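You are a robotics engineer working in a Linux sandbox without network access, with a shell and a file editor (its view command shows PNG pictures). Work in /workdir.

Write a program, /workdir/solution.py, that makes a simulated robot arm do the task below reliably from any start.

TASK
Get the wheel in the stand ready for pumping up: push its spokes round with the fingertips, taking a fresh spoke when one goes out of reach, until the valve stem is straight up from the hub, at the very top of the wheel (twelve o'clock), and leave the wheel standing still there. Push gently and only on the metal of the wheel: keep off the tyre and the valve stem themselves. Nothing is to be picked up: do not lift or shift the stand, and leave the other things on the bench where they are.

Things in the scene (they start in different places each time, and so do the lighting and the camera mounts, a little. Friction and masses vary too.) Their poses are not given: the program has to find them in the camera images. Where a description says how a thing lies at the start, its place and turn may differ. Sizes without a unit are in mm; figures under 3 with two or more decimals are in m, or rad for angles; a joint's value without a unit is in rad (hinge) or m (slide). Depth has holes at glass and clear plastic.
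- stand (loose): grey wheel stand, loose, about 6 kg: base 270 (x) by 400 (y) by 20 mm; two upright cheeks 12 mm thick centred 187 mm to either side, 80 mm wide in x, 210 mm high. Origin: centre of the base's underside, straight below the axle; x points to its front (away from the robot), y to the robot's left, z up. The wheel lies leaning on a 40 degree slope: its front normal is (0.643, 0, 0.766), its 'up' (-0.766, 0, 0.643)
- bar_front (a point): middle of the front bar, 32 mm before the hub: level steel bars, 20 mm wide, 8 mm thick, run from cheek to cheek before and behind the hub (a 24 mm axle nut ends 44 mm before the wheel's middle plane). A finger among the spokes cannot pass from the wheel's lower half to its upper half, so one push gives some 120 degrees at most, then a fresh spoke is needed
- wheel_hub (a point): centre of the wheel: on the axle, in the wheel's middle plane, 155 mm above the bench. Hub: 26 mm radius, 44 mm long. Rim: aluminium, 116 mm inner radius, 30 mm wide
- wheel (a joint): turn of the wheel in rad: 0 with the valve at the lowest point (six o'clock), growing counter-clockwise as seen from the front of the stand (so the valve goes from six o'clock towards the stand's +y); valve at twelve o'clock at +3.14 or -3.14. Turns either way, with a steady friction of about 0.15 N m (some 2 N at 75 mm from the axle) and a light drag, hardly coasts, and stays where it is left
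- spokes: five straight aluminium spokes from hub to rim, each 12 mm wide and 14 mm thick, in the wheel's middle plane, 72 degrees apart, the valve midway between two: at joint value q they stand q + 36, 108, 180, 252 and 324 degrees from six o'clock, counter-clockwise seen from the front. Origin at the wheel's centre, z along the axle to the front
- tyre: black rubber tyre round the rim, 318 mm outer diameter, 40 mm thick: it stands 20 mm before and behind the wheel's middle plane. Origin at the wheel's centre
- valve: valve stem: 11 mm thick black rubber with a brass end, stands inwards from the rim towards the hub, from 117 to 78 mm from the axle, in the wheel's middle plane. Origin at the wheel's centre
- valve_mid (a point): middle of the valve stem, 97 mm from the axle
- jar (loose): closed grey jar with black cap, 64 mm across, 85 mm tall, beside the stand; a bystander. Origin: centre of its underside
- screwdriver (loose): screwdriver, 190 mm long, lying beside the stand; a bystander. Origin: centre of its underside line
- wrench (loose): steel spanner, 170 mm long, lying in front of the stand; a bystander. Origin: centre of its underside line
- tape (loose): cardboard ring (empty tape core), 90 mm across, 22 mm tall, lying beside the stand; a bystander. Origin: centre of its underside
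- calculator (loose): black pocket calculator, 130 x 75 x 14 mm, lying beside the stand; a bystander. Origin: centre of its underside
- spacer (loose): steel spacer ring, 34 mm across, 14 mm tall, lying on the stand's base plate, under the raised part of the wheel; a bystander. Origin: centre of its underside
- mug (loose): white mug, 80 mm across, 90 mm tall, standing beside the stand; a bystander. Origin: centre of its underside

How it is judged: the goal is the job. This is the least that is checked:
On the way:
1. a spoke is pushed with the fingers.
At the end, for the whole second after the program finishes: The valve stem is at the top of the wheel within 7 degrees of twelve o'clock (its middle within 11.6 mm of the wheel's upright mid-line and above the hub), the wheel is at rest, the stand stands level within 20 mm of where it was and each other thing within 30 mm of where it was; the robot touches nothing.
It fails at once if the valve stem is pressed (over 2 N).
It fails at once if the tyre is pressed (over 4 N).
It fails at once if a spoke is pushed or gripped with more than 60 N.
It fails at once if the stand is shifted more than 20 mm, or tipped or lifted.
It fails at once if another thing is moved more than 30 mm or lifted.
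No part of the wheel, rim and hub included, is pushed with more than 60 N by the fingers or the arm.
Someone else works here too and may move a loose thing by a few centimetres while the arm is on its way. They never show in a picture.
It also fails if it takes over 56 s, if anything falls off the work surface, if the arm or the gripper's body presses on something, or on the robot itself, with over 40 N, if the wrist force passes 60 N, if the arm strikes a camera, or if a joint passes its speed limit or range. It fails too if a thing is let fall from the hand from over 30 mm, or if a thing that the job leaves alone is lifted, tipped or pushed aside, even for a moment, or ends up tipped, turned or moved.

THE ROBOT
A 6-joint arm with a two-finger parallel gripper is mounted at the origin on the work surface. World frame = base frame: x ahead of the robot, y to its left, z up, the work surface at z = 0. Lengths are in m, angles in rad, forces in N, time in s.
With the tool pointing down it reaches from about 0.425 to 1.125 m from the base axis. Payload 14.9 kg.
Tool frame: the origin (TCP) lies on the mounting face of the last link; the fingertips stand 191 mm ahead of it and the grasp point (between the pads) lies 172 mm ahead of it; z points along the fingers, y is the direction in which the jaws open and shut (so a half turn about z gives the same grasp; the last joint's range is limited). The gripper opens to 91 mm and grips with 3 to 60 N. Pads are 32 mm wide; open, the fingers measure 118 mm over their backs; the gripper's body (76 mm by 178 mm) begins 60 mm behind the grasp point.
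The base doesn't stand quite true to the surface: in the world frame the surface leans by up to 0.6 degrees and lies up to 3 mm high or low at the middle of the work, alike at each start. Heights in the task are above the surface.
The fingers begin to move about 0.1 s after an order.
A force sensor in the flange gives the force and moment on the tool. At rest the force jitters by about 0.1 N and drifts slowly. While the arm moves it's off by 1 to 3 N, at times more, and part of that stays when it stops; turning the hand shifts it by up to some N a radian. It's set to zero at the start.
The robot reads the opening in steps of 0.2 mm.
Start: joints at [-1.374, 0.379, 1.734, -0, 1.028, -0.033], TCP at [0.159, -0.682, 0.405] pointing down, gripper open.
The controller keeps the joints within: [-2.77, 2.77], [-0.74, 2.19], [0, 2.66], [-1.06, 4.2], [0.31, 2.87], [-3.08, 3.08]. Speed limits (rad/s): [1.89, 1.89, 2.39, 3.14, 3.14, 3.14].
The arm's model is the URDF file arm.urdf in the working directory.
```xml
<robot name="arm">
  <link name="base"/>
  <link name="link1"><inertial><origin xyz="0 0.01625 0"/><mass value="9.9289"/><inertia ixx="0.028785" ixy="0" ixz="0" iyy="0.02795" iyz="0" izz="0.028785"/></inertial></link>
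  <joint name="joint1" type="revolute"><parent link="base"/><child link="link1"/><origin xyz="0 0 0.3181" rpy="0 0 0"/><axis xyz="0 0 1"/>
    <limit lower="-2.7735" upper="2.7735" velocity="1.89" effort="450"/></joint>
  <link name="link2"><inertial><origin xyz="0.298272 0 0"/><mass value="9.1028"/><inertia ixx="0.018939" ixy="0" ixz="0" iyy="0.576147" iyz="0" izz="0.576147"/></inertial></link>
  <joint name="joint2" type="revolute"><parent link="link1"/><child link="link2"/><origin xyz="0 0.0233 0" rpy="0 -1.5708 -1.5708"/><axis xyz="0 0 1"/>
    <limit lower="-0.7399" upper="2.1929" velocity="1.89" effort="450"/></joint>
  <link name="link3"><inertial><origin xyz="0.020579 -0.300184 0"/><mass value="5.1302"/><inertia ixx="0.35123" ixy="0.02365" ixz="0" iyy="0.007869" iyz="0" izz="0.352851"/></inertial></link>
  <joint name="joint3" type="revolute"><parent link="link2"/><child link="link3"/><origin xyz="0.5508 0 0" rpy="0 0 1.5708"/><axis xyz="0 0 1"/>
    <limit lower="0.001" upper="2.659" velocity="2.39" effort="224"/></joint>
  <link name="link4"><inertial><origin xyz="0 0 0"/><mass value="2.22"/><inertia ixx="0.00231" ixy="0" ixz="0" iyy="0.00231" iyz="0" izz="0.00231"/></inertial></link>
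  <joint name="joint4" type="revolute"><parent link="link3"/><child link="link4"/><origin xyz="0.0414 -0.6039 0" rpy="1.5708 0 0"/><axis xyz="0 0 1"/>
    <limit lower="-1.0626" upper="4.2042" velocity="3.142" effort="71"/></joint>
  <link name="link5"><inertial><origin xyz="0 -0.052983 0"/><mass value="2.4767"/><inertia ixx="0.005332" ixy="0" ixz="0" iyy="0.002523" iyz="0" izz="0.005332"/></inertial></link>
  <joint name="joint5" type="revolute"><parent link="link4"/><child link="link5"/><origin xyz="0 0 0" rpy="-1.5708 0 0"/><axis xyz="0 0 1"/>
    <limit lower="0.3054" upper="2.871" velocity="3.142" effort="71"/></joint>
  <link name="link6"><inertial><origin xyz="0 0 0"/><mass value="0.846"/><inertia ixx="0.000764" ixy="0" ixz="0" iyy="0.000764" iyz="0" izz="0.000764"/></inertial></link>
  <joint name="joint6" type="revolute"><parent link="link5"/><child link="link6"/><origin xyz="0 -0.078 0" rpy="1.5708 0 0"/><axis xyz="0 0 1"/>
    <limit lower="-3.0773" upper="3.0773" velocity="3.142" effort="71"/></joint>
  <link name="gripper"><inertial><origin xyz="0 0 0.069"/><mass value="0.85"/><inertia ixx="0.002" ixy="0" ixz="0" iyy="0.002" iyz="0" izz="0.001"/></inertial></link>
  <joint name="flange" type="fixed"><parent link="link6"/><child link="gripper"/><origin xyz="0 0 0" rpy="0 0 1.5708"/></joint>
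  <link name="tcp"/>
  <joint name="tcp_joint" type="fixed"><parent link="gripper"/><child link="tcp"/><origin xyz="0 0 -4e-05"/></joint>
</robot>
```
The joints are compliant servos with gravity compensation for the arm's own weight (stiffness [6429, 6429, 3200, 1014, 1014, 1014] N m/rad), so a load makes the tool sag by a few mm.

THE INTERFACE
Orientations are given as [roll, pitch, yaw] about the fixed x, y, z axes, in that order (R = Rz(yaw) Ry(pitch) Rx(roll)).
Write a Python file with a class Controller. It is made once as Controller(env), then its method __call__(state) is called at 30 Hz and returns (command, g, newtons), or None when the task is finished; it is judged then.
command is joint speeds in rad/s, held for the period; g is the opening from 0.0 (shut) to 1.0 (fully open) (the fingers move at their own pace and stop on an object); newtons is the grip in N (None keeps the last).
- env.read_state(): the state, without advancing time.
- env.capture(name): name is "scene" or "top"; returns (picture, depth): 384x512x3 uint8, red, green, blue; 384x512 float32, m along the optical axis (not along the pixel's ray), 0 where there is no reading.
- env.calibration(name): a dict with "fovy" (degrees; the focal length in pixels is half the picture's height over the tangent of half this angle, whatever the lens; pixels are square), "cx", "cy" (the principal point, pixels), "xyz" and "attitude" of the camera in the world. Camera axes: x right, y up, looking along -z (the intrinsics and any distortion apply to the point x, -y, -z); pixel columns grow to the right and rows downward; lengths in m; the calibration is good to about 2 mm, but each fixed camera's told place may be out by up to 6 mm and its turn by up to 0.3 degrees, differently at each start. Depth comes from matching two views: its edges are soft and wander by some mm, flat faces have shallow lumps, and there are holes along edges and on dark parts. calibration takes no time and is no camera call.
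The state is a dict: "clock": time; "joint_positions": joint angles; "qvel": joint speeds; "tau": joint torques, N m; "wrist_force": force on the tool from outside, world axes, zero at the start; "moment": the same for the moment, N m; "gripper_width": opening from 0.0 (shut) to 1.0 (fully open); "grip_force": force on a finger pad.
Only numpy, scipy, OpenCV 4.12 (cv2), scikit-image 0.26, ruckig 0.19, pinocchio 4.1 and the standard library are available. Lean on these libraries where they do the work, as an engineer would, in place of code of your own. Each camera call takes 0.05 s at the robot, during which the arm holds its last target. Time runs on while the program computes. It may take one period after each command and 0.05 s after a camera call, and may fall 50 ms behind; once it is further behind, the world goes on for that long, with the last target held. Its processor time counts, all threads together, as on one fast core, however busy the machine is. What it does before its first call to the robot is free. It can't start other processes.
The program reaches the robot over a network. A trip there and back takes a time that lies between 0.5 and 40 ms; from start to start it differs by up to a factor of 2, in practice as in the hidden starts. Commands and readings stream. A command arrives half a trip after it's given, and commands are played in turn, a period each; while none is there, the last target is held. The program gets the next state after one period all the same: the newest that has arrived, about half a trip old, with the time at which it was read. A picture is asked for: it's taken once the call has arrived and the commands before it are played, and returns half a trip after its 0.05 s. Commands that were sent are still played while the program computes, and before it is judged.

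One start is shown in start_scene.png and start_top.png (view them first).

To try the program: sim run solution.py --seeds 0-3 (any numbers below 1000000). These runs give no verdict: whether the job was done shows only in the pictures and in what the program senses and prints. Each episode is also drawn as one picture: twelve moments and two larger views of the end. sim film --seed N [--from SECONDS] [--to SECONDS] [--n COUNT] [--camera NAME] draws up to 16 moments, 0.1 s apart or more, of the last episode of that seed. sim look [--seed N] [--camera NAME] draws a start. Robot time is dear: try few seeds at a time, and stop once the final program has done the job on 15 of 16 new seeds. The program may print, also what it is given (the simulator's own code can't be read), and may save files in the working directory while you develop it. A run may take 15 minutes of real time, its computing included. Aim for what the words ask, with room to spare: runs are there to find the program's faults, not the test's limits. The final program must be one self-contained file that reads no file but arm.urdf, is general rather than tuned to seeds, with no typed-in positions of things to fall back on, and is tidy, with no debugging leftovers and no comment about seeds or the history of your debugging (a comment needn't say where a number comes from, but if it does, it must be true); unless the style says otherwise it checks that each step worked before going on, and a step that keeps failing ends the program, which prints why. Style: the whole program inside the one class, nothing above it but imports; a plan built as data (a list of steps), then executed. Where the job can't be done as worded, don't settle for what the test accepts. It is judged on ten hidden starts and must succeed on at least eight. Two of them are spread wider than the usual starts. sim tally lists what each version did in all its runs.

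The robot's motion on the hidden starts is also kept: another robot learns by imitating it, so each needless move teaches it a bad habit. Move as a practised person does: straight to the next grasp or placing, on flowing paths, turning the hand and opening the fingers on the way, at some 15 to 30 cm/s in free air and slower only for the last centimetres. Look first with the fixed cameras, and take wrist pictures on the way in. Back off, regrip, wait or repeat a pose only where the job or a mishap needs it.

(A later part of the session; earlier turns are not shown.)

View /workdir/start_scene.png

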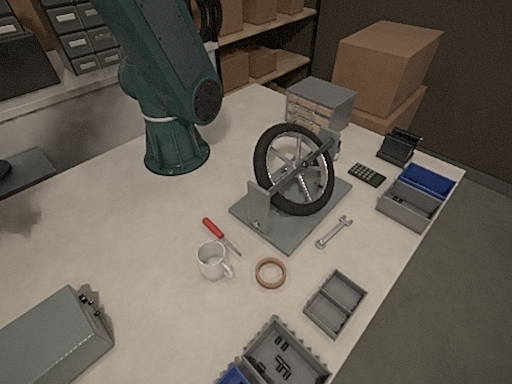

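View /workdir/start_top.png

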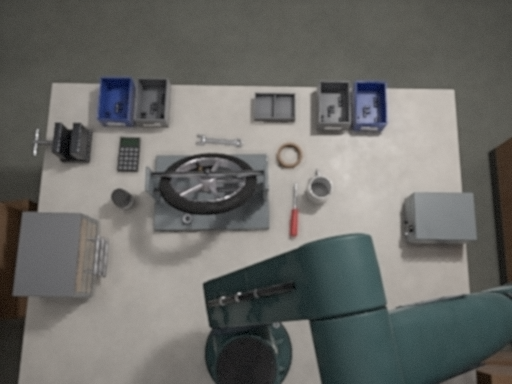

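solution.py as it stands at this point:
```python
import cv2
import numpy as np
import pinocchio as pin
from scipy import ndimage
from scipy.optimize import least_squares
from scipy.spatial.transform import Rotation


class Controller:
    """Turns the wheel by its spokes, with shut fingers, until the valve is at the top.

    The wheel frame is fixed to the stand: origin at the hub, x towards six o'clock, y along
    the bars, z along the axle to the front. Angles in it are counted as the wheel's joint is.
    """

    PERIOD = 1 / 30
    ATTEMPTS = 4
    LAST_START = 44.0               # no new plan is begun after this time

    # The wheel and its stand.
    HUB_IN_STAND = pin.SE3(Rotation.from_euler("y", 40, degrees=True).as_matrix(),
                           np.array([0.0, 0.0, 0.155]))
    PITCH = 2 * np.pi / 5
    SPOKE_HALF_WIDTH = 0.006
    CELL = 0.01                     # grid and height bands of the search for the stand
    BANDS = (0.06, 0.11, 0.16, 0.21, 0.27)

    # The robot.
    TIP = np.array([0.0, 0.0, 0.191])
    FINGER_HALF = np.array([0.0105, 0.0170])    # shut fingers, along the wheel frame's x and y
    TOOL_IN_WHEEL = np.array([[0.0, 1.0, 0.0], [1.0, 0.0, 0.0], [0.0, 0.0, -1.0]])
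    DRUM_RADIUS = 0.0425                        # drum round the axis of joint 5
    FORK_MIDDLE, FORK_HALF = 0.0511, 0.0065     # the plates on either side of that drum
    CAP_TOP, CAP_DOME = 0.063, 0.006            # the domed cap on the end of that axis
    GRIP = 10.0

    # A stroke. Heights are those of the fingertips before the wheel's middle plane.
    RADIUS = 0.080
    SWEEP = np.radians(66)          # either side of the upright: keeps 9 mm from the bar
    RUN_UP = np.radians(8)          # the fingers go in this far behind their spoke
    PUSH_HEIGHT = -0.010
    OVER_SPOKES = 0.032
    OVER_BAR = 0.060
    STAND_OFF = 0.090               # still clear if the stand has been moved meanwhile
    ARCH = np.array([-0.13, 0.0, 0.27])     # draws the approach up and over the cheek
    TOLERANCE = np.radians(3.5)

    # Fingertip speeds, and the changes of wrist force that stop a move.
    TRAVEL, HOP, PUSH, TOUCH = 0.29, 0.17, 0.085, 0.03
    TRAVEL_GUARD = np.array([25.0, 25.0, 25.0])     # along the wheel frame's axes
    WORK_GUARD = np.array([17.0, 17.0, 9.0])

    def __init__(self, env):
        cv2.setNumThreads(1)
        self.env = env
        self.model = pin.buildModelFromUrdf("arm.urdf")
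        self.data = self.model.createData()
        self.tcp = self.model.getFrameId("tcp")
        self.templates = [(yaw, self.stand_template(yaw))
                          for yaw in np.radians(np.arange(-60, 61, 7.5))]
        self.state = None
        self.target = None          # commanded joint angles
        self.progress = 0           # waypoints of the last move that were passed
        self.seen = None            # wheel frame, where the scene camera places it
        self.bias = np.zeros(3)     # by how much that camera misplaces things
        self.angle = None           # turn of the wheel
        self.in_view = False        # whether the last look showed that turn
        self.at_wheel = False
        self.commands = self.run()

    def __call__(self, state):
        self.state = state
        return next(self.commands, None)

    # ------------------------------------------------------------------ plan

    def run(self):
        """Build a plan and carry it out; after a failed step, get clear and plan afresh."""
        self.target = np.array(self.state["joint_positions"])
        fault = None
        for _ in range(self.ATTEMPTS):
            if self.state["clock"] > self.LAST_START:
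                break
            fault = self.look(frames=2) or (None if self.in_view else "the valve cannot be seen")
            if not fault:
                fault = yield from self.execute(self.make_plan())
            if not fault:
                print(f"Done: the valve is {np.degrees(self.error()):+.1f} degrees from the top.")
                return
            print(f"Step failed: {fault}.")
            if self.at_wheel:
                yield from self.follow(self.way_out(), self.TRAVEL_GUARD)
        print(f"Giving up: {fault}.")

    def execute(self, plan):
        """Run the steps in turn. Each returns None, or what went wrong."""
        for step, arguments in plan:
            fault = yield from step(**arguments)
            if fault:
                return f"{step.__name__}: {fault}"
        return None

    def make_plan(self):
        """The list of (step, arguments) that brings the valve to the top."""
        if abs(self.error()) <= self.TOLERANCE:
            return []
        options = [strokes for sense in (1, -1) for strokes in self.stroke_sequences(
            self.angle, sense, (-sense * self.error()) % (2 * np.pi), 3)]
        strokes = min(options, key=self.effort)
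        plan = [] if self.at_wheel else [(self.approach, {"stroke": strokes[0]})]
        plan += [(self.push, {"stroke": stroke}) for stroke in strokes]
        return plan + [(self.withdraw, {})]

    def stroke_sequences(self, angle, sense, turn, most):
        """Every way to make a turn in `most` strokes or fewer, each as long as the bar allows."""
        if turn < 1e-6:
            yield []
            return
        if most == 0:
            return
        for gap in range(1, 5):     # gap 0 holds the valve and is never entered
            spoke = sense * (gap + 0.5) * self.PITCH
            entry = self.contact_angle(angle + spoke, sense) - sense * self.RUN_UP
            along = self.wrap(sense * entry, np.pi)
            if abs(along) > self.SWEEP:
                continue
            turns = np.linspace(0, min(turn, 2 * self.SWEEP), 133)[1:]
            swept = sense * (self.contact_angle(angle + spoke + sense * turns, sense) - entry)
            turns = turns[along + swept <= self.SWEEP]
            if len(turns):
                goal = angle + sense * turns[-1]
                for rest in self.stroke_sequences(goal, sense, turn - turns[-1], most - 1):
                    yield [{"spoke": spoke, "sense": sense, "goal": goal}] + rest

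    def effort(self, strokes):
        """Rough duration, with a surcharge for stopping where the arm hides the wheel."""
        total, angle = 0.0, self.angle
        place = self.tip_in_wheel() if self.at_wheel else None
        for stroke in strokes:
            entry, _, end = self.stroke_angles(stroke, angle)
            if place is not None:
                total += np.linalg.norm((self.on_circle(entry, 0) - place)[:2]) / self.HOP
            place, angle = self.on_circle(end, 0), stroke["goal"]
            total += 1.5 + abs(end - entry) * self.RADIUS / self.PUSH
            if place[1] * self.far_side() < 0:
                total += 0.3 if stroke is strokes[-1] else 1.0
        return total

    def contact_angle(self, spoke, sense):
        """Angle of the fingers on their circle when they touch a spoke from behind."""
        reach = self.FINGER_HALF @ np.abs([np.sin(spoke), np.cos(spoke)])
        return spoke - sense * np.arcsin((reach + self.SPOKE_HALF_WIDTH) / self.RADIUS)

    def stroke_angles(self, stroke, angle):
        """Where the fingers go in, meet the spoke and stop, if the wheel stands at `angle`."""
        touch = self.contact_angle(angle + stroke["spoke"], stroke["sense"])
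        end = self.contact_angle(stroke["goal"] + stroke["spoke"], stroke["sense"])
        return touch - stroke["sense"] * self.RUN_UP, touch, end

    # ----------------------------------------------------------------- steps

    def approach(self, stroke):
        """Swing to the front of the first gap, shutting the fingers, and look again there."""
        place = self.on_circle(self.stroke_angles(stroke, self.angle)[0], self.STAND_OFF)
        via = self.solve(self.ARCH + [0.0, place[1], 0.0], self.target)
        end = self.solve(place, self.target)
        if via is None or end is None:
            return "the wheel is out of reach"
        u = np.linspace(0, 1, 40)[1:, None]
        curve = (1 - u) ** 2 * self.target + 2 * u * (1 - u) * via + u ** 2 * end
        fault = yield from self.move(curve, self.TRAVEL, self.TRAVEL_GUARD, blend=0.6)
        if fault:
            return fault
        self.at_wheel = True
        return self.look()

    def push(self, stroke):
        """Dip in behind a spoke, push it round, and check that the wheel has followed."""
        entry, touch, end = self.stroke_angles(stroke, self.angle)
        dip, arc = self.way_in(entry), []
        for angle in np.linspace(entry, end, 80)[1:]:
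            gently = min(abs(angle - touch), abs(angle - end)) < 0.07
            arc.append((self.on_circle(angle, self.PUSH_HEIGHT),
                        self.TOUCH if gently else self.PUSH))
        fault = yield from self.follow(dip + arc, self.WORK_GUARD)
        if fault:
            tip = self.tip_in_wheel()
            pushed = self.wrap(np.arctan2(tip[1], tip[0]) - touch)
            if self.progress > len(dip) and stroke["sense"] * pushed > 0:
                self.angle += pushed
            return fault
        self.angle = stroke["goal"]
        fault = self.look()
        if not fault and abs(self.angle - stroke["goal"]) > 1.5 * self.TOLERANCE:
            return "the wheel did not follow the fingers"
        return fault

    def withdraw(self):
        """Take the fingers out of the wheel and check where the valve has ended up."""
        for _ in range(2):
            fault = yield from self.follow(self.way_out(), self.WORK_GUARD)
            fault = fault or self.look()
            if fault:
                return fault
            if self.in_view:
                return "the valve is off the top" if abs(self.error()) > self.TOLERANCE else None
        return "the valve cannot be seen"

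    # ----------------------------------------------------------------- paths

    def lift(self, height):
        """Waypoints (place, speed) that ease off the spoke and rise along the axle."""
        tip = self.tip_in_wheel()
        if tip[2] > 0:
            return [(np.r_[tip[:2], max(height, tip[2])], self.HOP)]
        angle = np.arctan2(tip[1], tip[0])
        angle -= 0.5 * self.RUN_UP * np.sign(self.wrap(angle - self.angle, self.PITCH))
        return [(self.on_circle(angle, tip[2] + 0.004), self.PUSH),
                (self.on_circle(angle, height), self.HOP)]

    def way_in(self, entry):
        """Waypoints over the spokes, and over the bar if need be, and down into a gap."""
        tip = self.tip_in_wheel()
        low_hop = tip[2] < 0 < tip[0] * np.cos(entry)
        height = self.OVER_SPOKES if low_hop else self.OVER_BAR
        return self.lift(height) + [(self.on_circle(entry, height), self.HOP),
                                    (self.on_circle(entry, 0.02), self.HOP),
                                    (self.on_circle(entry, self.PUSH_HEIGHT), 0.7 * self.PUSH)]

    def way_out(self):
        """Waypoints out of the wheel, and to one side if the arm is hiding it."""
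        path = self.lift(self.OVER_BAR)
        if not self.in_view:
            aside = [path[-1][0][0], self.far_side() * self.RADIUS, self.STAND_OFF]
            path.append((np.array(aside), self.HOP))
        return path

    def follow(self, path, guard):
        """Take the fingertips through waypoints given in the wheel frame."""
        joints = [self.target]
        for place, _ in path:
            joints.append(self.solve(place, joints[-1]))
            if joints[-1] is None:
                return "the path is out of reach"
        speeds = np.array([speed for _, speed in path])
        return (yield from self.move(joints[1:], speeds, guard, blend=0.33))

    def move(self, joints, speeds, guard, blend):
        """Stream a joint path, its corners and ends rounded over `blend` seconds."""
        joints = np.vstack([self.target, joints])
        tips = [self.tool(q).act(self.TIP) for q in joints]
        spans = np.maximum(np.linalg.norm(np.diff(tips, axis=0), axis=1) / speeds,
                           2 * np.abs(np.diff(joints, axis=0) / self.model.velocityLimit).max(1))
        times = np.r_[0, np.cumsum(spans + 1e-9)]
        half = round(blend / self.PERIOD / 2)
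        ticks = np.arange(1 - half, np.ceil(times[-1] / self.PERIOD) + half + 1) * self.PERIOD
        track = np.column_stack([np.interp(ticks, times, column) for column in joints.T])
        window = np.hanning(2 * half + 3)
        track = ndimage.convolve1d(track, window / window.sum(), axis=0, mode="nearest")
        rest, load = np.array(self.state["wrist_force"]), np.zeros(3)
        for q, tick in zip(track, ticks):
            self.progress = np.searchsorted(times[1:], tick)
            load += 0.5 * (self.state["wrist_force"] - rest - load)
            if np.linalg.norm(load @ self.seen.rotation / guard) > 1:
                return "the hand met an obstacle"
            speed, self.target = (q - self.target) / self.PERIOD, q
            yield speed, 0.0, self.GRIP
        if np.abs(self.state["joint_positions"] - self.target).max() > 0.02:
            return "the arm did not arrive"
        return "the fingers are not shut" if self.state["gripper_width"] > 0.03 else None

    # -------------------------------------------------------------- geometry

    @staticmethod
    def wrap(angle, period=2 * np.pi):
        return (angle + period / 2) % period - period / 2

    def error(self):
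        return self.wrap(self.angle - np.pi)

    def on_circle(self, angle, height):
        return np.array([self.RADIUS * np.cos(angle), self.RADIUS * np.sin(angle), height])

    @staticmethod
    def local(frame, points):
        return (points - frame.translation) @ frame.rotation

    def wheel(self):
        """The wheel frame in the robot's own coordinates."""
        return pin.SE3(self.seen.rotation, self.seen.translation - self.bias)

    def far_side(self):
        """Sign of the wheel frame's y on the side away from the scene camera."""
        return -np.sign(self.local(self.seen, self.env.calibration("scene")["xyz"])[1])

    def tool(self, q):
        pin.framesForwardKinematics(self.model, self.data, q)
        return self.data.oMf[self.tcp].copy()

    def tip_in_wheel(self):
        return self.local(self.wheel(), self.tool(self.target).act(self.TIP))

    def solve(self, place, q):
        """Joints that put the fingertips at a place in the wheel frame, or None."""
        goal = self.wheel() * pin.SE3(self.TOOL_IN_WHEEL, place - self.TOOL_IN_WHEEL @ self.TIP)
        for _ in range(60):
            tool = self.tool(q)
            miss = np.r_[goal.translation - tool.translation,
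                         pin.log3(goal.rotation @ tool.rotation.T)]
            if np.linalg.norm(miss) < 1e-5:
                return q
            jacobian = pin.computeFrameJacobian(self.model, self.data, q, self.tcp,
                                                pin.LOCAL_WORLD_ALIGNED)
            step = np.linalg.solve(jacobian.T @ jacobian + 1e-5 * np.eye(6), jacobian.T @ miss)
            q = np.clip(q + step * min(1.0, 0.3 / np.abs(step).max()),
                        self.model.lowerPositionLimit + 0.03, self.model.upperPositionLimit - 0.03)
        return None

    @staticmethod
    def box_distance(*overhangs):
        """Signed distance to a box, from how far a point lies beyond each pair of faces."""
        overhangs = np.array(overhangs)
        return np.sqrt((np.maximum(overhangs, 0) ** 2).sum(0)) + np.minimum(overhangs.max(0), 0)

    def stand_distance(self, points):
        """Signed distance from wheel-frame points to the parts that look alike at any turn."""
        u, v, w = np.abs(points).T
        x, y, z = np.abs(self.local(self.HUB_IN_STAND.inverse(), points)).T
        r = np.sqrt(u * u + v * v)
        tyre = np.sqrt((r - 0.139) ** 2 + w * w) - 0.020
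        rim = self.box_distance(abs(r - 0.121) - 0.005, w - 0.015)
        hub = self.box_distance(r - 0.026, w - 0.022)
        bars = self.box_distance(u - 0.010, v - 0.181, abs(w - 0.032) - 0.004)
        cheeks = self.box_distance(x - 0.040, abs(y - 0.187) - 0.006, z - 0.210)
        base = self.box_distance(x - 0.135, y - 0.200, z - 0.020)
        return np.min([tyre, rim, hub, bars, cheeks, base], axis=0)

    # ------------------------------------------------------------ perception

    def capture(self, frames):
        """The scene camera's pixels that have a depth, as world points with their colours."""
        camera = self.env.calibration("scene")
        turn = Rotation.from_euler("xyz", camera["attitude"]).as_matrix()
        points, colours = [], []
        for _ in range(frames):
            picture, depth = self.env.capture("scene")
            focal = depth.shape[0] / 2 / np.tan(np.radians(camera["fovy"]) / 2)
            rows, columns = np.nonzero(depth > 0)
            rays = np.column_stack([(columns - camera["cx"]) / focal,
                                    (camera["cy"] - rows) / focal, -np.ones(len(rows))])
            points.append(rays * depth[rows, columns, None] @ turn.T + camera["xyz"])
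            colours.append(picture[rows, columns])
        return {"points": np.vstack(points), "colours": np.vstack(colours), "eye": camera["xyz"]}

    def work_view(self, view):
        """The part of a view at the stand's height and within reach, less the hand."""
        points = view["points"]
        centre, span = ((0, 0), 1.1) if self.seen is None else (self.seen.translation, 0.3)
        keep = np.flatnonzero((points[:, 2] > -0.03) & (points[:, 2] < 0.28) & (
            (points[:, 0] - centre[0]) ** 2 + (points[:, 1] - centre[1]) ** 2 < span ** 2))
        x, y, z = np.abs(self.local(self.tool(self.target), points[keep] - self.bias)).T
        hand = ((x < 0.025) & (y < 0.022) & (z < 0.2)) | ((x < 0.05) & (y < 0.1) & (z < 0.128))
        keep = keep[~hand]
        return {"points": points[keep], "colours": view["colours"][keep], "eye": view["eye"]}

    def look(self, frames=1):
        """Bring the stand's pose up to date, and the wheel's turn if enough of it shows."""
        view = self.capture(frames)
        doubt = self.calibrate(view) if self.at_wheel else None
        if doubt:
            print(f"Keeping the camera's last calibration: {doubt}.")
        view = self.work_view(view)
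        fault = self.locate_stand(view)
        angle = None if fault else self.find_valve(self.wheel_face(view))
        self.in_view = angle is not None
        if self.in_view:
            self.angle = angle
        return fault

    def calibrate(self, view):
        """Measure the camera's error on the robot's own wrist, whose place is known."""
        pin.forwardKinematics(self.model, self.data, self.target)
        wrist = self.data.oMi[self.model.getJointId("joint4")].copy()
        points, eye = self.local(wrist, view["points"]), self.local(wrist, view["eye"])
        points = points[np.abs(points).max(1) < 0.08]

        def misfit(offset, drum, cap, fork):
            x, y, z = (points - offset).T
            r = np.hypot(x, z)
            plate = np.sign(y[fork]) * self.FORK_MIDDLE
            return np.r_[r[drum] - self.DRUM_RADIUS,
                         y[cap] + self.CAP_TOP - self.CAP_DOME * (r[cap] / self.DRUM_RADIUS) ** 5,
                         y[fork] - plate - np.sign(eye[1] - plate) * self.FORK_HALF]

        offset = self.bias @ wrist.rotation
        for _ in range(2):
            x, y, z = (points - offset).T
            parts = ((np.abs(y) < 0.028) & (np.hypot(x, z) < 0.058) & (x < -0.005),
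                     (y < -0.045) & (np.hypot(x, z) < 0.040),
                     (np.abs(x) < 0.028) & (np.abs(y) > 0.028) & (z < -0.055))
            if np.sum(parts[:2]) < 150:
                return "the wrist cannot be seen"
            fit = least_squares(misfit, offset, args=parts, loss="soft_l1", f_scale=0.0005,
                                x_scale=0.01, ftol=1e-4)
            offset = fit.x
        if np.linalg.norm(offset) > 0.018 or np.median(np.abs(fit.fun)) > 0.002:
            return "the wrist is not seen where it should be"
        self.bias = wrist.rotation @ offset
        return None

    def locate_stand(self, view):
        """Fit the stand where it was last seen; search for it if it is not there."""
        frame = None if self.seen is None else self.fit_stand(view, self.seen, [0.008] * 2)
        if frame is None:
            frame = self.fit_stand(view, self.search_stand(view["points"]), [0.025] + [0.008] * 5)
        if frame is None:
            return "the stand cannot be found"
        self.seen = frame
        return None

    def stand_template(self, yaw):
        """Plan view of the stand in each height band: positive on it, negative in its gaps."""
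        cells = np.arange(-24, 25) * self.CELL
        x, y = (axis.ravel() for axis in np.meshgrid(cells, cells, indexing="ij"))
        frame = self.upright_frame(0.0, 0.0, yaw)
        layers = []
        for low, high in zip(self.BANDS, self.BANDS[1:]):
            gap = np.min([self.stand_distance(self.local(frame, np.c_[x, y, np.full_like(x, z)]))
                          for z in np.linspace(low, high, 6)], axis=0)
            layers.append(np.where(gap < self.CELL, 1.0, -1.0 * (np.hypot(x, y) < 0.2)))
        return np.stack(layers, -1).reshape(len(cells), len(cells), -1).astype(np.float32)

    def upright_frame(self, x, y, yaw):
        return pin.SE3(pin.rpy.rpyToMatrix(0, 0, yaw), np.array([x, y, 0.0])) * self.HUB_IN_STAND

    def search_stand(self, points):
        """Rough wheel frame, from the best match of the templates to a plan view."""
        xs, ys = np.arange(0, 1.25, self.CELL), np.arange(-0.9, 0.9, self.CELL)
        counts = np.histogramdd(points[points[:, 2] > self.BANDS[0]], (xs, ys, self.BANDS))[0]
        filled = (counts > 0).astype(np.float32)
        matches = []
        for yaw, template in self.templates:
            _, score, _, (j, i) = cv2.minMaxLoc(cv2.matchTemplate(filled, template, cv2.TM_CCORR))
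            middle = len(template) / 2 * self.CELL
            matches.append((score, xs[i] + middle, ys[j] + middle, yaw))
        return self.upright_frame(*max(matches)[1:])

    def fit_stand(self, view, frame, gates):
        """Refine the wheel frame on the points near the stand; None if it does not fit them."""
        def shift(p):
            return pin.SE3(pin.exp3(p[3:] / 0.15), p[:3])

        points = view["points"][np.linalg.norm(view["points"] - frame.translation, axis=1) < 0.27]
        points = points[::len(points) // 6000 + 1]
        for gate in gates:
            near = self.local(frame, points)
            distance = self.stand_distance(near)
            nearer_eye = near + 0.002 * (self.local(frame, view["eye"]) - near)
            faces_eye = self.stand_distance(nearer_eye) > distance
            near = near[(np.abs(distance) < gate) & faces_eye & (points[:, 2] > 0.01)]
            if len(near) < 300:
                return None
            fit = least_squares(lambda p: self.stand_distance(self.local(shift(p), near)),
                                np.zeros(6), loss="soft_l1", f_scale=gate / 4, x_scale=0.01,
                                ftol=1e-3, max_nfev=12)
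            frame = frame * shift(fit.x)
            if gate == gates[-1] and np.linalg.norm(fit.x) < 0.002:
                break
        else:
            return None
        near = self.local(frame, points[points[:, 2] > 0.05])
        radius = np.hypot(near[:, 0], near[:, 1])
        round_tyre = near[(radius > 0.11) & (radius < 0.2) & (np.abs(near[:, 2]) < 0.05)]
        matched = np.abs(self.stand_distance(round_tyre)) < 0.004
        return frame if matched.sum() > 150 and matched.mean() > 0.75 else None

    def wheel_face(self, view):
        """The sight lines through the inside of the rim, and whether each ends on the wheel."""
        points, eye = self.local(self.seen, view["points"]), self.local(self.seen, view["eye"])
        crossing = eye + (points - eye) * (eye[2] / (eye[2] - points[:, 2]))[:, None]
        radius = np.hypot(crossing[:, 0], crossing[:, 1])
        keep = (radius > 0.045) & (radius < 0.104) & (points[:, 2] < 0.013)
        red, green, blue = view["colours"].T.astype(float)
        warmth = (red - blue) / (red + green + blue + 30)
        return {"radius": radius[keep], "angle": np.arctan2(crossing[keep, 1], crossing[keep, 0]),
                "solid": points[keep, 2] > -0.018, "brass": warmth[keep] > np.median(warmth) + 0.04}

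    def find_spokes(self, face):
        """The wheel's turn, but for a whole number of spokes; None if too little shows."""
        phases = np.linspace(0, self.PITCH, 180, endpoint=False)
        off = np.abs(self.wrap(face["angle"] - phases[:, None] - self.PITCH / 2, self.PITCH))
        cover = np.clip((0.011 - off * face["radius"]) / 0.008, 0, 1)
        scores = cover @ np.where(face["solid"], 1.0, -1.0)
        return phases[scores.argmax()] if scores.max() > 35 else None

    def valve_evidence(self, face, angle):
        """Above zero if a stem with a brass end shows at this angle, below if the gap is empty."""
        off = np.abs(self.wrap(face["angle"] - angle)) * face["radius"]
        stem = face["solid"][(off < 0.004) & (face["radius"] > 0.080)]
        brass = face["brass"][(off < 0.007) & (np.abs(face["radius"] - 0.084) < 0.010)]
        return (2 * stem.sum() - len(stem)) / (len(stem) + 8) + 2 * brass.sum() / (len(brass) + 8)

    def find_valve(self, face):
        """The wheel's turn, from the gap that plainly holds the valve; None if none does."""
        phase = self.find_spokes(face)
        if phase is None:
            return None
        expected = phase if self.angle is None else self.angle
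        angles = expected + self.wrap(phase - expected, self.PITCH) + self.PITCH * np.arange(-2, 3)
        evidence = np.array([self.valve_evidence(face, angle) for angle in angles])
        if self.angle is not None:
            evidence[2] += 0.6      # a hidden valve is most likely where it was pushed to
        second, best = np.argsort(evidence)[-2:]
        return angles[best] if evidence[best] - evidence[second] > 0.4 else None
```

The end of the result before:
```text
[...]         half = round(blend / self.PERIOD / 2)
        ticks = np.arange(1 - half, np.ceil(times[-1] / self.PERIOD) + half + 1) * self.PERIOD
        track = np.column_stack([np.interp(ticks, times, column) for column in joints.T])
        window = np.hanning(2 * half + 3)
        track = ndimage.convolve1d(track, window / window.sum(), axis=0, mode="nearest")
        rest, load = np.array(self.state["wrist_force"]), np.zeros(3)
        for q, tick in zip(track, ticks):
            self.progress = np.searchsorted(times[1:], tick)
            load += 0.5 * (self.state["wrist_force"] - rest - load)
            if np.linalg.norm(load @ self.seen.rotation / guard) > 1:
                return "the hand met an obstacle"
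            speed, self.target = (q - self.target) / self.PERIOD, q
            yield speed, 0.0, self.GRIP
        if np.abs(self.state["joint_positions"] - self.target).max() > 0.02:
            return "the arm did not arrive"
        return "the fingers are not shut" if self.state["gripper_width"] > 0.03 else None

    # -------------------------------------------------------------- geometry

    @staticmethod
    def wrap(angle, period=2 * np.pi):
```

```bash
cd /workdir; sed -i 's/scores.max() > 35/scores.max() > 50/' solution.py
sed -i 's/^c.survey=.*//; s/^def tr(v):/def tr(frames=1):/; s/^c.track=tr/c.look=tr/; s/range(200)/range(80)/' dry.py
cat >> dry.py <<'E'
c.at_wheel=False; n=[]
for a in np.radians(np.arange(-176,176,.4)): c.angle=a; n.append(len(c.make_plan())-2)
print('strokes',np.bincount(n))
E
OPENBLAS_NUM_THREADS=1 python3 dry.py | sed -n '1,4p;$p' && sim run solution.py --seeds 100-107
cat > ends.py <<'E'
import sys,glob,os,cv2,numpy as np
r=[]
for s in range(int(sys.argv[1]),int(sys.argv[1])+8):
    im=cv2.imread(max(glob.glob(f'pics/film_*_{s}.png'),key=os.path.getmtime))[745:1075,740:1070]
    im=cv2.resize(im,(480,480),interpolation=cv2.INTER_CUBIC); cv2.putText(im,str(s),(5,25),0,.8,(0,255,255),2); r.append(im)
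cv2.imwrite('b.png',np.vstack([np.hstack(r[:4]),np.hstack(r[4:])]))
E
python3 ends.py 100
```

View /workdir/b.png

```text
x y yaw a T approach finger body zmin cam vj v acc
[  0.38  -0.22  -0.54  -2.96   6.47  55.77   9.37  26.   172.54 231.38   0.2    0.29   0.87]
[  0.52   0.03   0.11   0.12  11.2   73.64  10.35  26.   186.13 297.03   0.24   0.29   1.17]
[  0.65   0.22   0.55   3.07  12.7   78.99  16.34  26.   213.08 395.3    0.3    0.29   1.18]
strokes [  0 535 345]
seed 100: ran (13.13 s, 0.12 s of it while the program computed)
  peaks (forces smoothed over 0.04 s; joint_speed as a share of its limit): {'wrist_N': 6.31, 'joint_speed': 0.26}
  printed:
    Done: the valve is +0.0 degrees from the top.
seed 101: ran (14.07 s, 0.12 s of it while the program computed)
  peaks (forces smoothed over 0.04 s; joint_speed as a share of its limit): {'wrist_N': 6.3, 'joint_speed': 0.25}
  printed:
    Done: the valve is +0.4 degrees from the top.
seed 102: ran (13.3 s, 0.12 s of it while the program computed)
  peaks (forces smoothed over 0.04 s; joint_speed as a share of its limit): {'wrist_N': 6.32, 'joint_speed': 0.25}
  printed:
    Done: the valve is +0.4 degrees from the top.
seed 103: ran (13.0 s, 0.12 s of it while the program computed)
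  peaks (forces smoothed over 0.04 s; joint_speed as a share of its limit): {'wrist_N': 6.19, 'joint_speed': 0.27}
  printed:
    Done: the valve is +0.0 degrees from the top.
seed 104: ran (12.78 s, 0.1 s of it while the program computed)
  peaks (forces smoothed over 0.04 s; joint_speed as a share of its limit): {'wrist_N': 6.35, 'joint_speed': 0.24}
  printed:
    Done: the valve is +0.4 degrees from the top.
seed 105: ran (13.72 s, 0.12 s of it while the program computed)
  peaks (forces smoothed over 0.04 s; joint_speed as a share of its limit): {'wrist_N': 6.25, 'joint_speed': 0.26}
  printed:
    Done: the valve is +0.0 degrees from the top.
seed 106: ran (12.65 s, 0.11 s of it while the program computed)
  peaks (forces smoothed over 0.04 s; joint_speed as a share of its limit): {'wrist_N': 5.97, 'joint_speed': 0.23}
  printed:
    Done: the valve is +0.0 degrees from the top.
seed 107: ran (13.07 s, 0.09 s of it while the program computed)
  peaks (forces smoothed over 0.04 s; joint_speed as a share of its limit): {'wrist_N': 6.08, 'joint_speed': 0.26}
  printed:
    Done: the valve is +0.4 degrees from the top.
seed 100 drawn, picture: /workdir/pics/film_31_100.png
seed 101 drawn, picture: /workdir/pics/film_31_101.png
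seed 102 drawn, picture: /workdir/pics/film_31_102.png
seed 103 drawn, picture: /workdir/pics/film_31_103.png
seed 104 drawn, picture: /workdir/pics/film_31_104.png
seed 105 drawn, picture: /workdir/pics/film_31_105.png
seed 106 drawn, picture: /workdir/pics/film_31_106.png
seed 107 drawn, picture: /workdir/pics/film_31_107.png
8 run
```

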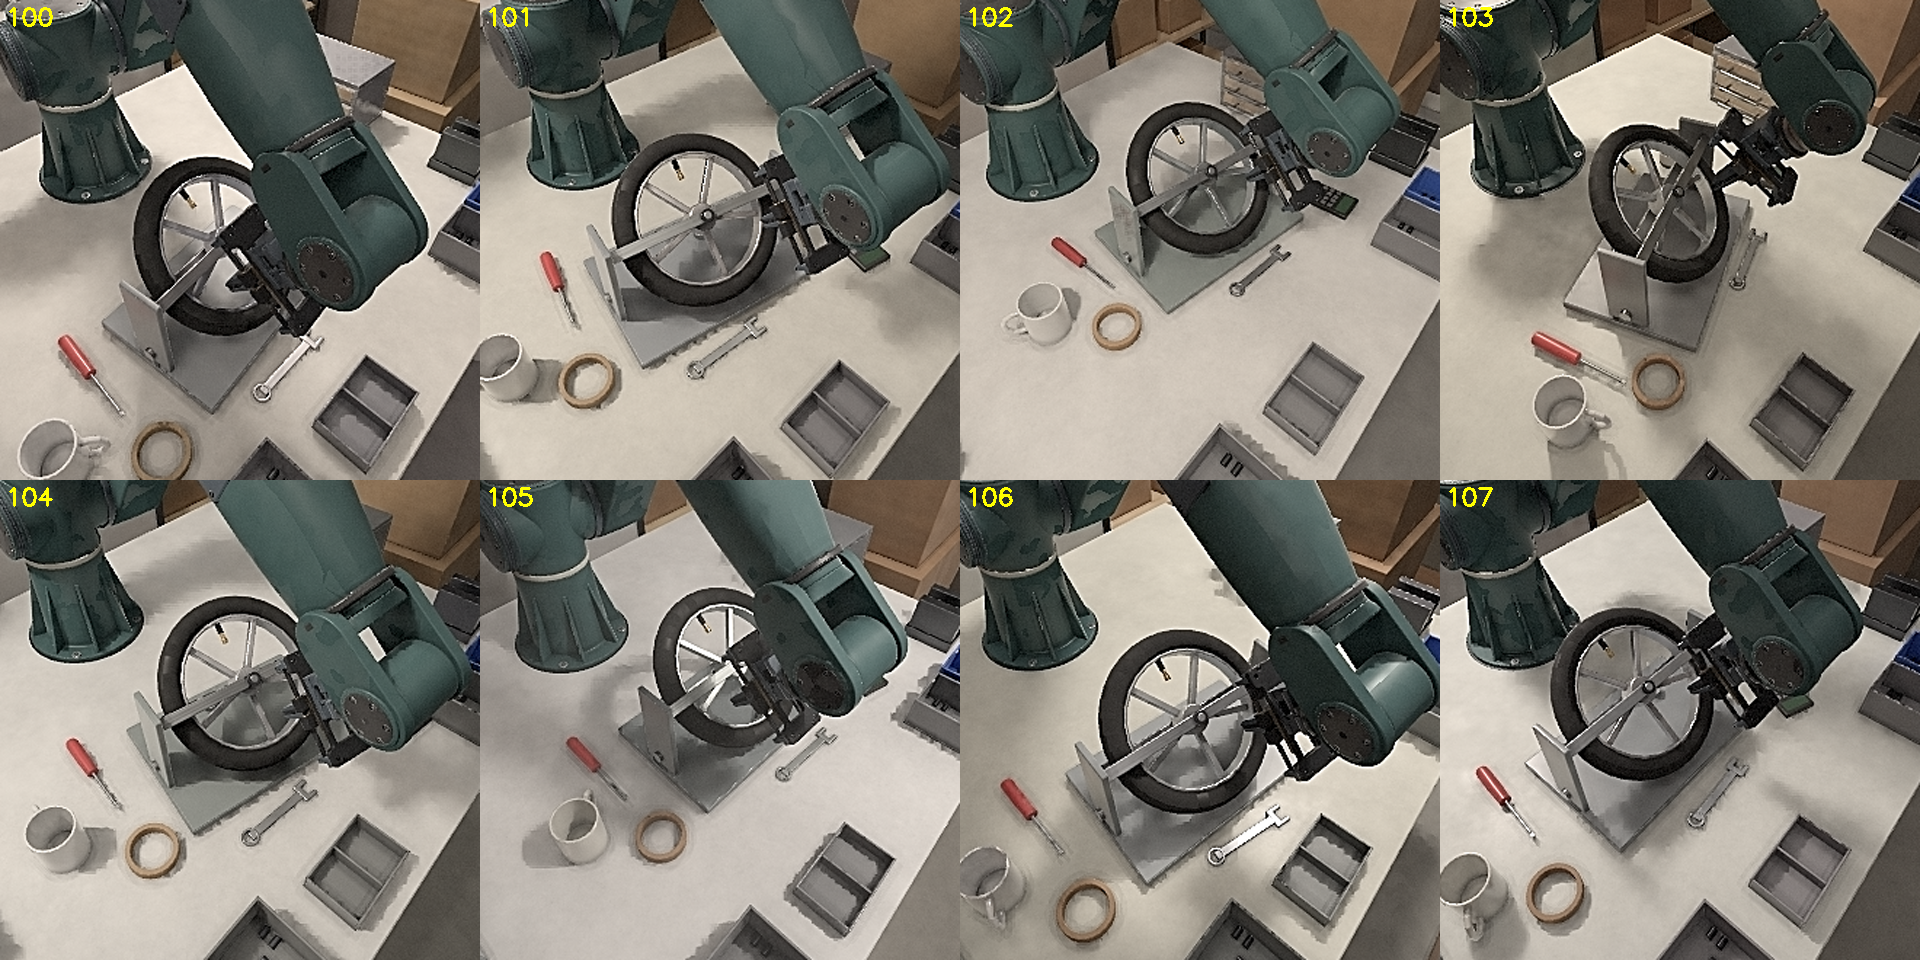

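```bash
cd /workdir; sim run solution.py --seeds 108-115 | grep -v drawn; python3 ends.py 108; sim tally; sed -n '275,$p' solution.py
```

View /workdir/b.png

```text
seed 108: ran (13.12 s, 0.11 s of it while the program computed)
  peaks (forces smoothed over 0.04 s; joint_speed as a share of its limit): {'wrist_N': 5.69, 'joint_speed': 0.25}
  printed:
    Done: the valve is +1.2 degrees from the top.
seed 109: ran (12.62 s, 0.14 s of it while the program computed)
  peaks (forces smoothed over 0.04 s; joint_speed as a share of its limit): {'wrist_N': 6.25, 'joint_speed': 0.28}
  printed:
    Done: the valve is +1.2 degrees from the top.
seed 110: ran (13.24 s, 0.1 s of it while the program computed)
  peaks (forces smoothed over 0.04 s; joint_speed as a share of its limit): {'wrist_N': 5.95, 'joint_speed': 0.28}
  printed:
    Done: the valve is +0.8 degrees from the top.
seed 111: ran (12.97 s, 0.12 s of it while the program computed)
  peaks (forces smoothed over 0.04 s; joint_speed as a share of its limit): {'wrist_N': 6.38, 'joint_speed': 0.25}
  printed:
    Done: the valve is +0.0 degrees from the top.
seed 112: ran (12.55 s, 0.14 s of it while the program computed)
  peaks (forces smoothed over 0.04 s; joint_speed as a share of its limit): {'wrist_N': 6.28, 'joint_speed': 0.24}
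  printed:
    Done: the valve is +0.0 degrees from the top.
seed 113: ran (13.27 s, 0.13 s of it while the program computed)
  peaks (forces smoothed over 0.04 s; joint_speed as a share of its limit): {'wrist_N': 6.19, 'joint_speed': 0.28}
  printed:
    Done: the valve is +1.6 degrees from the top.
seed 114: ran (13.03 s, 0.09 s of it while the program computed)
  peaks (forces smoothed over 0.04 s; joint_speed as a share of its limit): {'wrist_N': 6.04, 'joint_speed': 0.25}
  printed:
    Done: the valve is +0.4 degrees from the top.
seed 115: ran (12.47 s, 0.09 s of it while the program computed)
  peaks (forces smoothed over 0.04 s; joint_speed as a share of its limit): {'wrist_N': 6.27, 'joint_speed': 0.27}
  printed:
    Done: the valve is +0.4 degrees from the top.
8 run
version 1, probe.py: 6 runs, on seeds 0-5; peak wrist force 0 N, highest fall 0 mm, largest shift of a thing to be left alone 0 mm
version 2, probe2.py: 1 runs, on seeds 0; peak wrist force 2 N, highest fall 0 mm, largest shift of a thing to be left alone 0 mm
version 3, probe3.py: 1 runs, on seeds 1; peak wrist force 1 N, highest fall 0 mm, largest shift of a thing to be left alone 0 mm
version 4, dev.py: 3 runs, on seeds 0-2; peak wrist force 8 N, highest fall 0 mm, largest shift of a thing to be left alone 0 mm
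version 5, dev.py: 6 runs, on seeds 3-8; peak wrist force 0 N, highest fall 0 mm, largest shift of a thing to be left alone 0 mm
version 6, dev.py: 6 runs, on seeds 3-8; peak wrist force 6 N, highest fall 0 mm, largest shift of a thing to be left alone 0 mm
version 7, solution.py as it stands: 16 runs, on seeds 100-115; peak wrist force 6 N, highest fall 0 mm, largest shift of a thing to be left alone 0 mm
    def wrap(angle, period=2 * np.pi):
        return (angle + period / 2) % period - period / 2

    def error(self):
        return self.wrap(self.angle - np.pi)

    def on_circle(self, angle, height):
        return np.array([self.RADIUS * np.cos(angle), self.RADIUS * np.sin(angle), height])

    @staticmethod
    def local(frame, points):
        return (points - frame.translation) @ frame.rotation

    def wheel(self):
        """The wheel frame in the robot's own coordinates."""
        return pin.SE3(self.seen.rotation, self.seen.translation - self.bias)

    def far_side(self):
        """Sign of the wheel frame's y on the side away from the scene camera."""
        return -np.sign(self.local(self.seen, self.env.calibration("scene")["xyz"])[1])

    def tool(self, q):
        pin.framesForwardKinematics(self.model, self.data, q)
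        return self.data.oMf[self.tcp].copy()

    def tip_in_wheel(self):
        return self.local(self.wheel(), self.tool(self.target).act(self.TIP))

    def solve(self, place, q):
        """Joints that put the fingertips at a place in the wheel frame, or None."""
        goal = self.wheel() * pin.SE3(self.TOOL_IN_WHEEL, place - self.TOOL_IN_WHEEL @ self.TIP)
        for _ in range(60):
            tool = self.tool(q)
            miss = np.r_[goal.translation - tool.translation,
                         pin.log3(goal.rotation @ tool.rotation.T)]
            if np.linalg.norm(miss) < 1e-5:
                return q
            jacobian = pin.computeFrameJacobian(self.model, self.data, q, self.tcp,
                                                pin.LOCAL_WORLD_ALIGNED)
            step = np.linalg.solve(jacobian.T @ jacobian + 1e-5 * np.eye(6), jacobian.T @ miss)
            q = np.clip(q + step * min(1.0, 0.3 / np.abs(step).max()),
                        self.model.lowerPositionLimit + 0.03, self.model.upperPositionLimit - 0.03)
        return None

    @staticmethod
    def box_distance(*overhangs):
        """Signed distance to a box, from how far a point lies beyond each pair of faces."""
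        overhangs = np.array(overhangs)
        return np.sqrt((np.maximum(overhangs, 0) ** 2).sum(0)) + np.minimum(overhangs.max(0), 0)

    def stand_distance(self, points):
        """Signed distance from wheel-frame points to the parts that look alike at any turn."""
        u, v, w = np.abs(points).T
        x, y, z = np.abs(self.local(self.HUB_IN_STAND.inverse(), points)).T
        r = np.sqrt(u * u + v * v)
        tyre = np.sqrt((r - 0.139) ** 2 + w * w) - 0.020
        rim = self.box_distance(abs(r - 0.121) - 0.005, w - 0.015)
        hub = self.box_distance(r - 0.026, w - 0.022)
        bars = self.box_distance(u - 0.010, v - 0.181, abs(w - 0.032) - 0.004)
        cheeks = self.box_distance(x - 0.040, abs(y - 0.187) - 0.006, z - 0.210)
        base = self.box_distance(x - 0.135, y - 0.200, z - 0.020)
        return np.min([tyre, rim, hub, bars, cheeks, base], axis=0)

    # ------------------------------------------------------------ perception

    def capture(self, frames):
        """The scene camera's pixels that have a depth, as world points with their colours."""
        camera = self.env.calibration("scene")
        turn = Rotation.from_euler("xyz", camera["attitude"]).as_matrix()
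        points, colours = [], []
        for _ in range(frames):
            picture, depth = self.env.capture("scene")
            focal = depth.shape[0] / 2 / np.tan(np.radians(camera["fovy"]) / 2)
            rows, columns = np.nonzero(depth > 0)
            rays = np.column_stack([(columns - camera["cx"]) / focal,
                                    (camera["cy"] - rows) / focal, -np.ones(len(rows))])
            points.append(rays * depth[rows, columns, None] @ turn.T + camera["xyz"])
            colours.append(picture[rows, columns])
        return {"points": np.vstack(points), "colours": np.vstack(colours), "eye": camera["xyz"]}

    def work_view(self, view):
        """The part of a view at the stand's height and within reach, less the hand."""
        points = view["points"]
        centre, span = ((0, 0), 1.1) if self.seen is None else (self.seen.translation, 0.3)
        keep = np.flatnonzero((points[:, 2] > -0.03) & (points[:, 2] < 0.28) & (
            (points[:, 0] - centre[0]) ** 2 + (points[:, 1] - centre[1]) ** 2 < span ** 2))
        x, y, z = np.abs(self.local(self.tool(self.target), points[keep] - self.bias)).T
        hand = ((x < 0.025) & (y < 0.022) & (z < 0.2)) | ((x < 0.05) & (y < 0.1) & (z < 0.128))
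        keep = keep[~hand]
        return {"points": points[keep], "colours": view["colours"][keep], "eye": view["eye"]}

    def look(self, frames=1):
        """Bring the stand's pose up to date, and the wheel's turn if enough of it shows."""
        view = self.capture(frames)
        doubt = self.calibrate(view) if self.at_wheel else None
        if doubt:
            print(f"Keeping the camera's last calibration: {doubt}.")
        view = self.work_view(view)
        fault = self.locate_stand(view)
        angle = None if fault else self.find_valve(self.wheel_face(view))
        self.in_view = angle is not None
        if self.in_view:
            self.angle = angle
        return fault

    def calibrate(self, view):
        """Measure the camera's error on the robot's own wrist, whose place is known."""
        pin.forwardKinematics(self.model, self.data, self.target)
        wrist = self.data.oMi[self.model.getJointId("joint4")].copy()
        points, eye = self.local(wrist, view["points"]), self.local(wrist, view["eye"])
        points = points[np.abs(points).max(1) < 0.08]

        def misfit(offset, drum, cap, fork):
            x, y, z = (points - offset).T
            r = np.hypot(x, z)
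            plate = np.sign(y[fork]) * self.FORK_MIDDLE
            return np.r_[r[drum] - self.DRUM_RADIUS,
                         y[cap] + self.CAP_TOP - self.CAP_DOME * (r[cap] / self.DRUM_RADIUS) ** 5,
                         y[fork] - plate - np.sign(eye[1] - plate) * self.FORK_HALF]

        offset = self.bias @ wrist.rotation
        for _ in range(2):
            x, y, z = (points - offset).T
            parts = ((np.abs(y) < 0.028) & (np.hypot(x, z) < 0.058) & (x < -0.005),
                     (y < -0.045) & (np.hypot(x, z) < 0.040),
                     (np.abs(x) < 0.028) & (np.abs(y) > 0.028) & (z < -0.055))
            if np.sum(parts[:2]) < 150:
                return "the wrist cannot be seen"
            fit = least_squares(misfit, offset, args=parts, loss="soft_l1", f_scale=0.0005,
                                x_scale=0.01, ftol=1e-4)
            offset = fit.x
        if np.linalg.norm(offset) > 0.018 or np.median(np.abs(fit.fun)) > 0.002:
            return "the wrist is not seen where it should be"
        self.bias = wrist.rotation @ offset
        return None

    def locate_stand(self, view):
        """Fit the stand where it was last seen; search for it if it is not there."""
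        frame = None if self.seen is None else self.fit_stand(view, self.seen, [0.008] * 2)
        if frame is None:
            frame = self.fit_stand(view, self.search_stand(view["points"]), [0.025] + [0.008] * 5)
        if frame is None:
            return "the stand cannot be found"
        self.seen = frame
        return None

    def stand_template(self, yaw):
        """Plan view of the stand in each height band: positive on it, negative in its gaps."""
        cells = np.arange(-24, 25) * self.CELL
        x, y = (axis.ravel() for axis in np.meshgrid(cells, cells, indexing="ij"))
        frame = self.upright_frame(0.0, 0.0, yaw)
        layers = []
        for low, high in zip(self.BANDS, self.BANDS[1:]):
            gap = np.min([self.stand_distance(self.local(frame, np.c_[x, y, np.full_like(x, z)]))
                          for z in np.linspace(low, high, 6)], axis=0)
            layers.append(np.where(gap < self.CELL, 1.0, -1.0 * (np.hypot(x, y) < 0.2)))
        return np.stack(layers, -1).reshape(len(cells), len(cells), -1).astype(np.float32)

    def upright_frame(self, x, y, yaw):
        return pin.SE3(pin.rpy.rpyToMatrix(0, 0, yaw), np.array([x, y, 0.0])) * self.HUB_IN_STAND

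    def search_stand(self, points):
        """Rough wheel frame, from the best match of the templates to a plan view."""
        xs, ys = np.arange(0, 1.25, self.CELL), np.arange(-0.9, 0.9, self.CELL)
        counts = np.histogramdd(points[points[:, 2] > self.BANDS[0]], (xs, ys, self.BANDS))[0]
        filled = (counts > 0).astype(np.float32)
        matches = []
        for yaw, template in self.templates:
            _, score, _, (j, i) = cv2.minMaxLoc(cv2.matchTemplate(filled, template, cv2.TM_CCORR))
            middle = len(template) / 2 * self.CELL
            matches.append((score, xs[i] + middle, ys[j] + middle, yaw))
        return self.upright_frame(*max(matches)[1:])

    def fit_stand(self, view, frame, gates):
        """Refine the wheel frame on the points near the stand; None if it does not fit them."""
        def shift(p):
            return pin.SE3(pin.exp3(p[3:] / 0.15), p[:3])

        points = view["points"][np.linalg.norm(view["points"] - frame.translation, axis=1) < 0.27]
        points = points[::len(points) // 6000 + 1]
        for gate in gates:
            near = self.local(frame, points)
            distance = self.stand_distance(near)
            nearer_eye = near + 0.002 * (self.local(frame, view["eye"]) - near)
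            faces_eye = self.stand_distance(nearer_eye) > distance
            near = near[(np.abs(distance) < gate) & faces_eye & (points[:, 2] > 0.01)]
            if len(near) < 300:
                return None
            fit = least_squares(lambda p: self.stand_distance(self.local(shift(p), near)),
                                np.zeros(6), loss="soft_l1", f_scale=gate / 4, x_scale=0.01,
                                ftol=1e-3, max_nfev=12)
            frame = frame * shift(fit.x)
            if gate == gates[-1] and np.linalg.norm(fit.x) < 0.002:
                break
        else:
            return None
        near = self.local(frame, points[points[:, 2] > 0.05])
        radius = np.hypot(near[:, 0], near[:, 1])
        round_tyre = near[(radius > 0.11) & (radius < 0.2) & (np.abs(near[:, 2]) < 0.05)]
        matched = np.abs(self.stand_distance(round_tyre)) < 0.004
        return frame if matched.sum() > 150 and matched.mean() > 0.75 else None

    def wheel_face(self, view):
        """The sight lines through the inside of the rim, and whether each ends on the wheel."""
        points, eye = self.local(self.seen, view["points"]), self.local(self.seen, view["eye"])
        crossing = eye + (points - eye) * (eye[2] / (eye[2] - points[:, 2]))[:, None]
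        radius = np.hypot(crossing[:, 0], crossing[:, 1])
        keep = (radius > 0.045) & (radius < 0.104) & (points[:, 2] < 0.013)
        red, green, blue = view["colours"].T.astype(float)
        warmth = (red - blue) / (red + green + blue + 30)
        return {"radius": radius[keep], "angle": np.arctan2(crossing[keep, 1], crossing[keep, 0]),
                "solid": points[keep, 2] > -0.018, "brass": warmth[keep] > np.median(warmth) + 0.04}

    def find_spokes(self, face):
        """The wheel's turn, but for a whole number of spokes; None if too little shows."""
        phases = np.linspace(0, self.PITCH, 180, endpoint=False)
        off = np.abs(self.wrap(face["angle"] - phases[:, None] - self.PITCH / 2, self.PITCH))
        cover = np.clip((0.011 - off * face["radius"]) / 0.008, 0, 1)
        scores = cover @ np.where(face["solid"], 1.0, -1.0)
        return phases[scores.argmax()] if scores.max() > 50 else None

    def valve_evidence(self, face, angle):
        """Above zero if a stem with a brass end shows at this angle, below if the gap is empty."""
        off = np.abs(self.wrap(face["angle"] - angle)) * face["radius"]
        stem = face["solid"][(off < 0.004) & (face["radius"] > 0.080)]
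        brass = face["brass"][(off < 0.007) & (np.abs(face["radius"] - 0.084) < 0.010)]
        return (2 * stem.sum() - len(stem)) / (len(stem) + 8) + 2 * brass.sum() / (len(brass) + 8)

    def find_valve(self, face):
        """The wheel's turn, from the gap that plainly holds the valve; None if none does."""
        phase = self.find_spokes(face)
        if phase is None:
            return None
        expected = phase if self.angle is None else self.angle
        angles = expected + self.wrap(phase - expected, self.PITCH) + self.PITCH * np.arange(-2, 3)
        evidence = np.array([self.valve_evidence(face, angle) for angle in angles])
        if self.angle is not None:
            evidence[2] += 0.6      # a hidden valve is most likely where it was pushed to
        second, best = np.argsort(evidence)[-2:]
        return angles[best] if evidence[best] - evidence[second] > 0.4 else None
```

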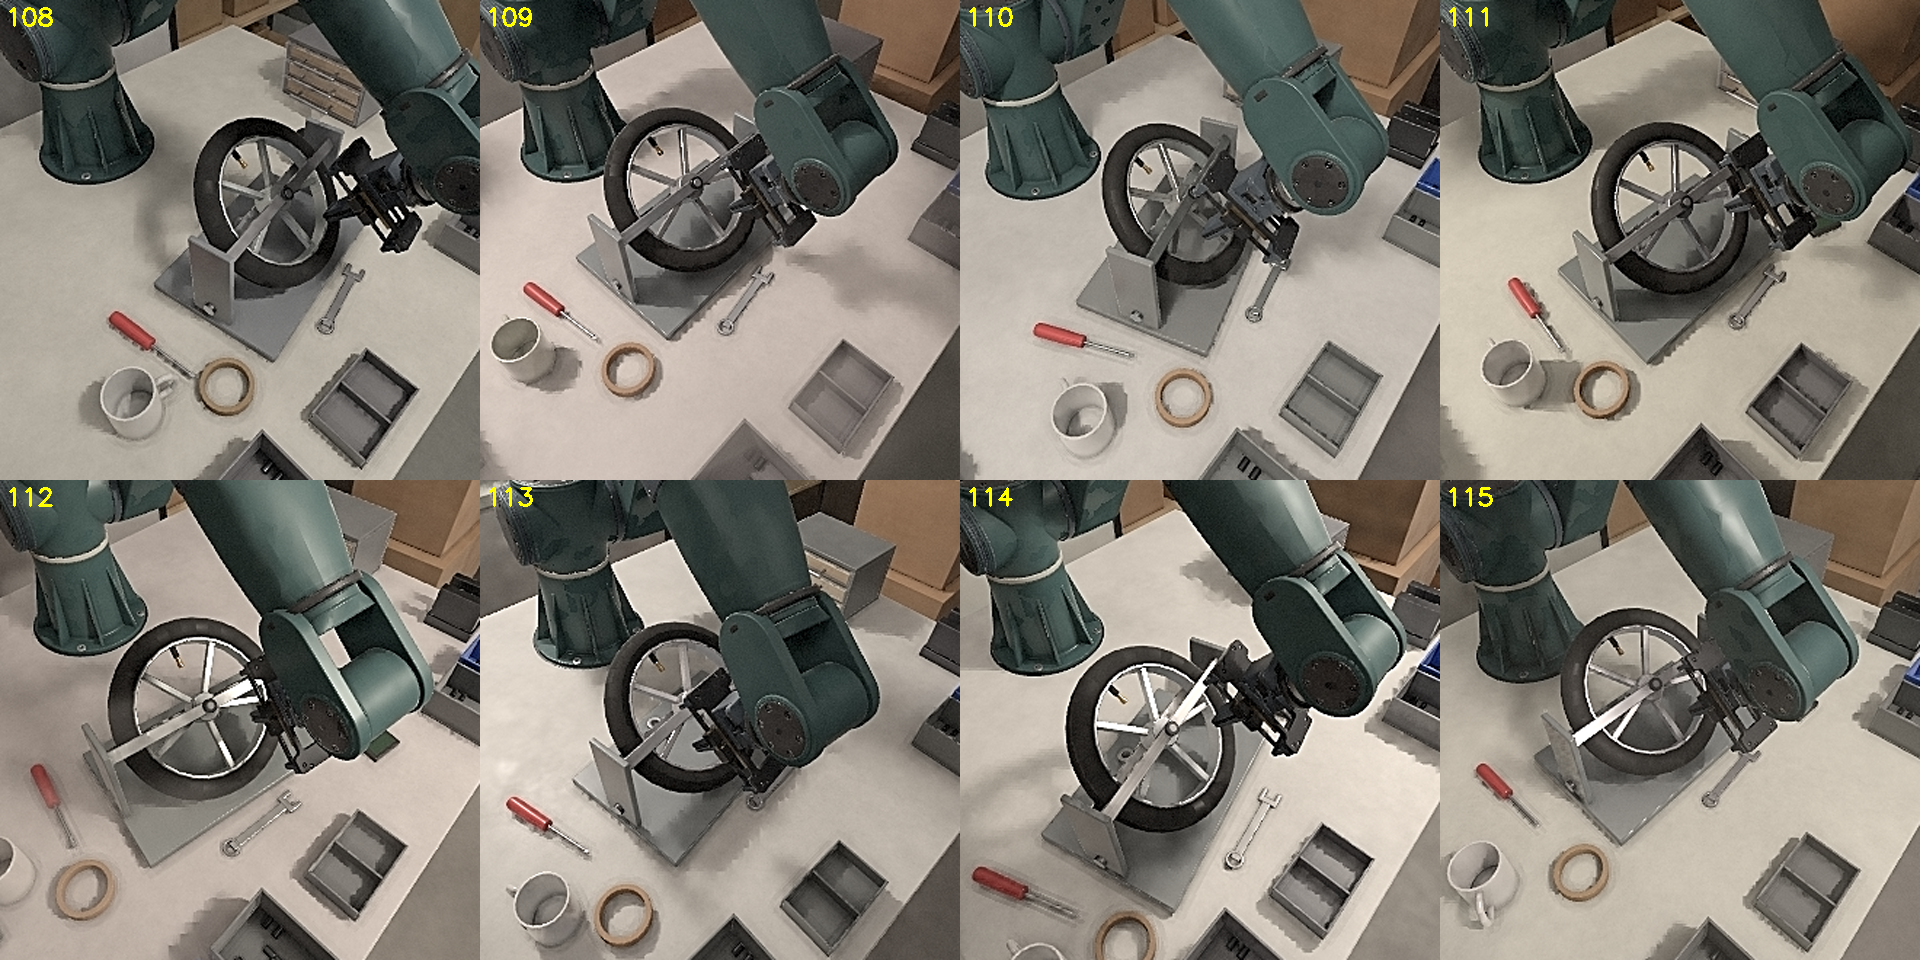

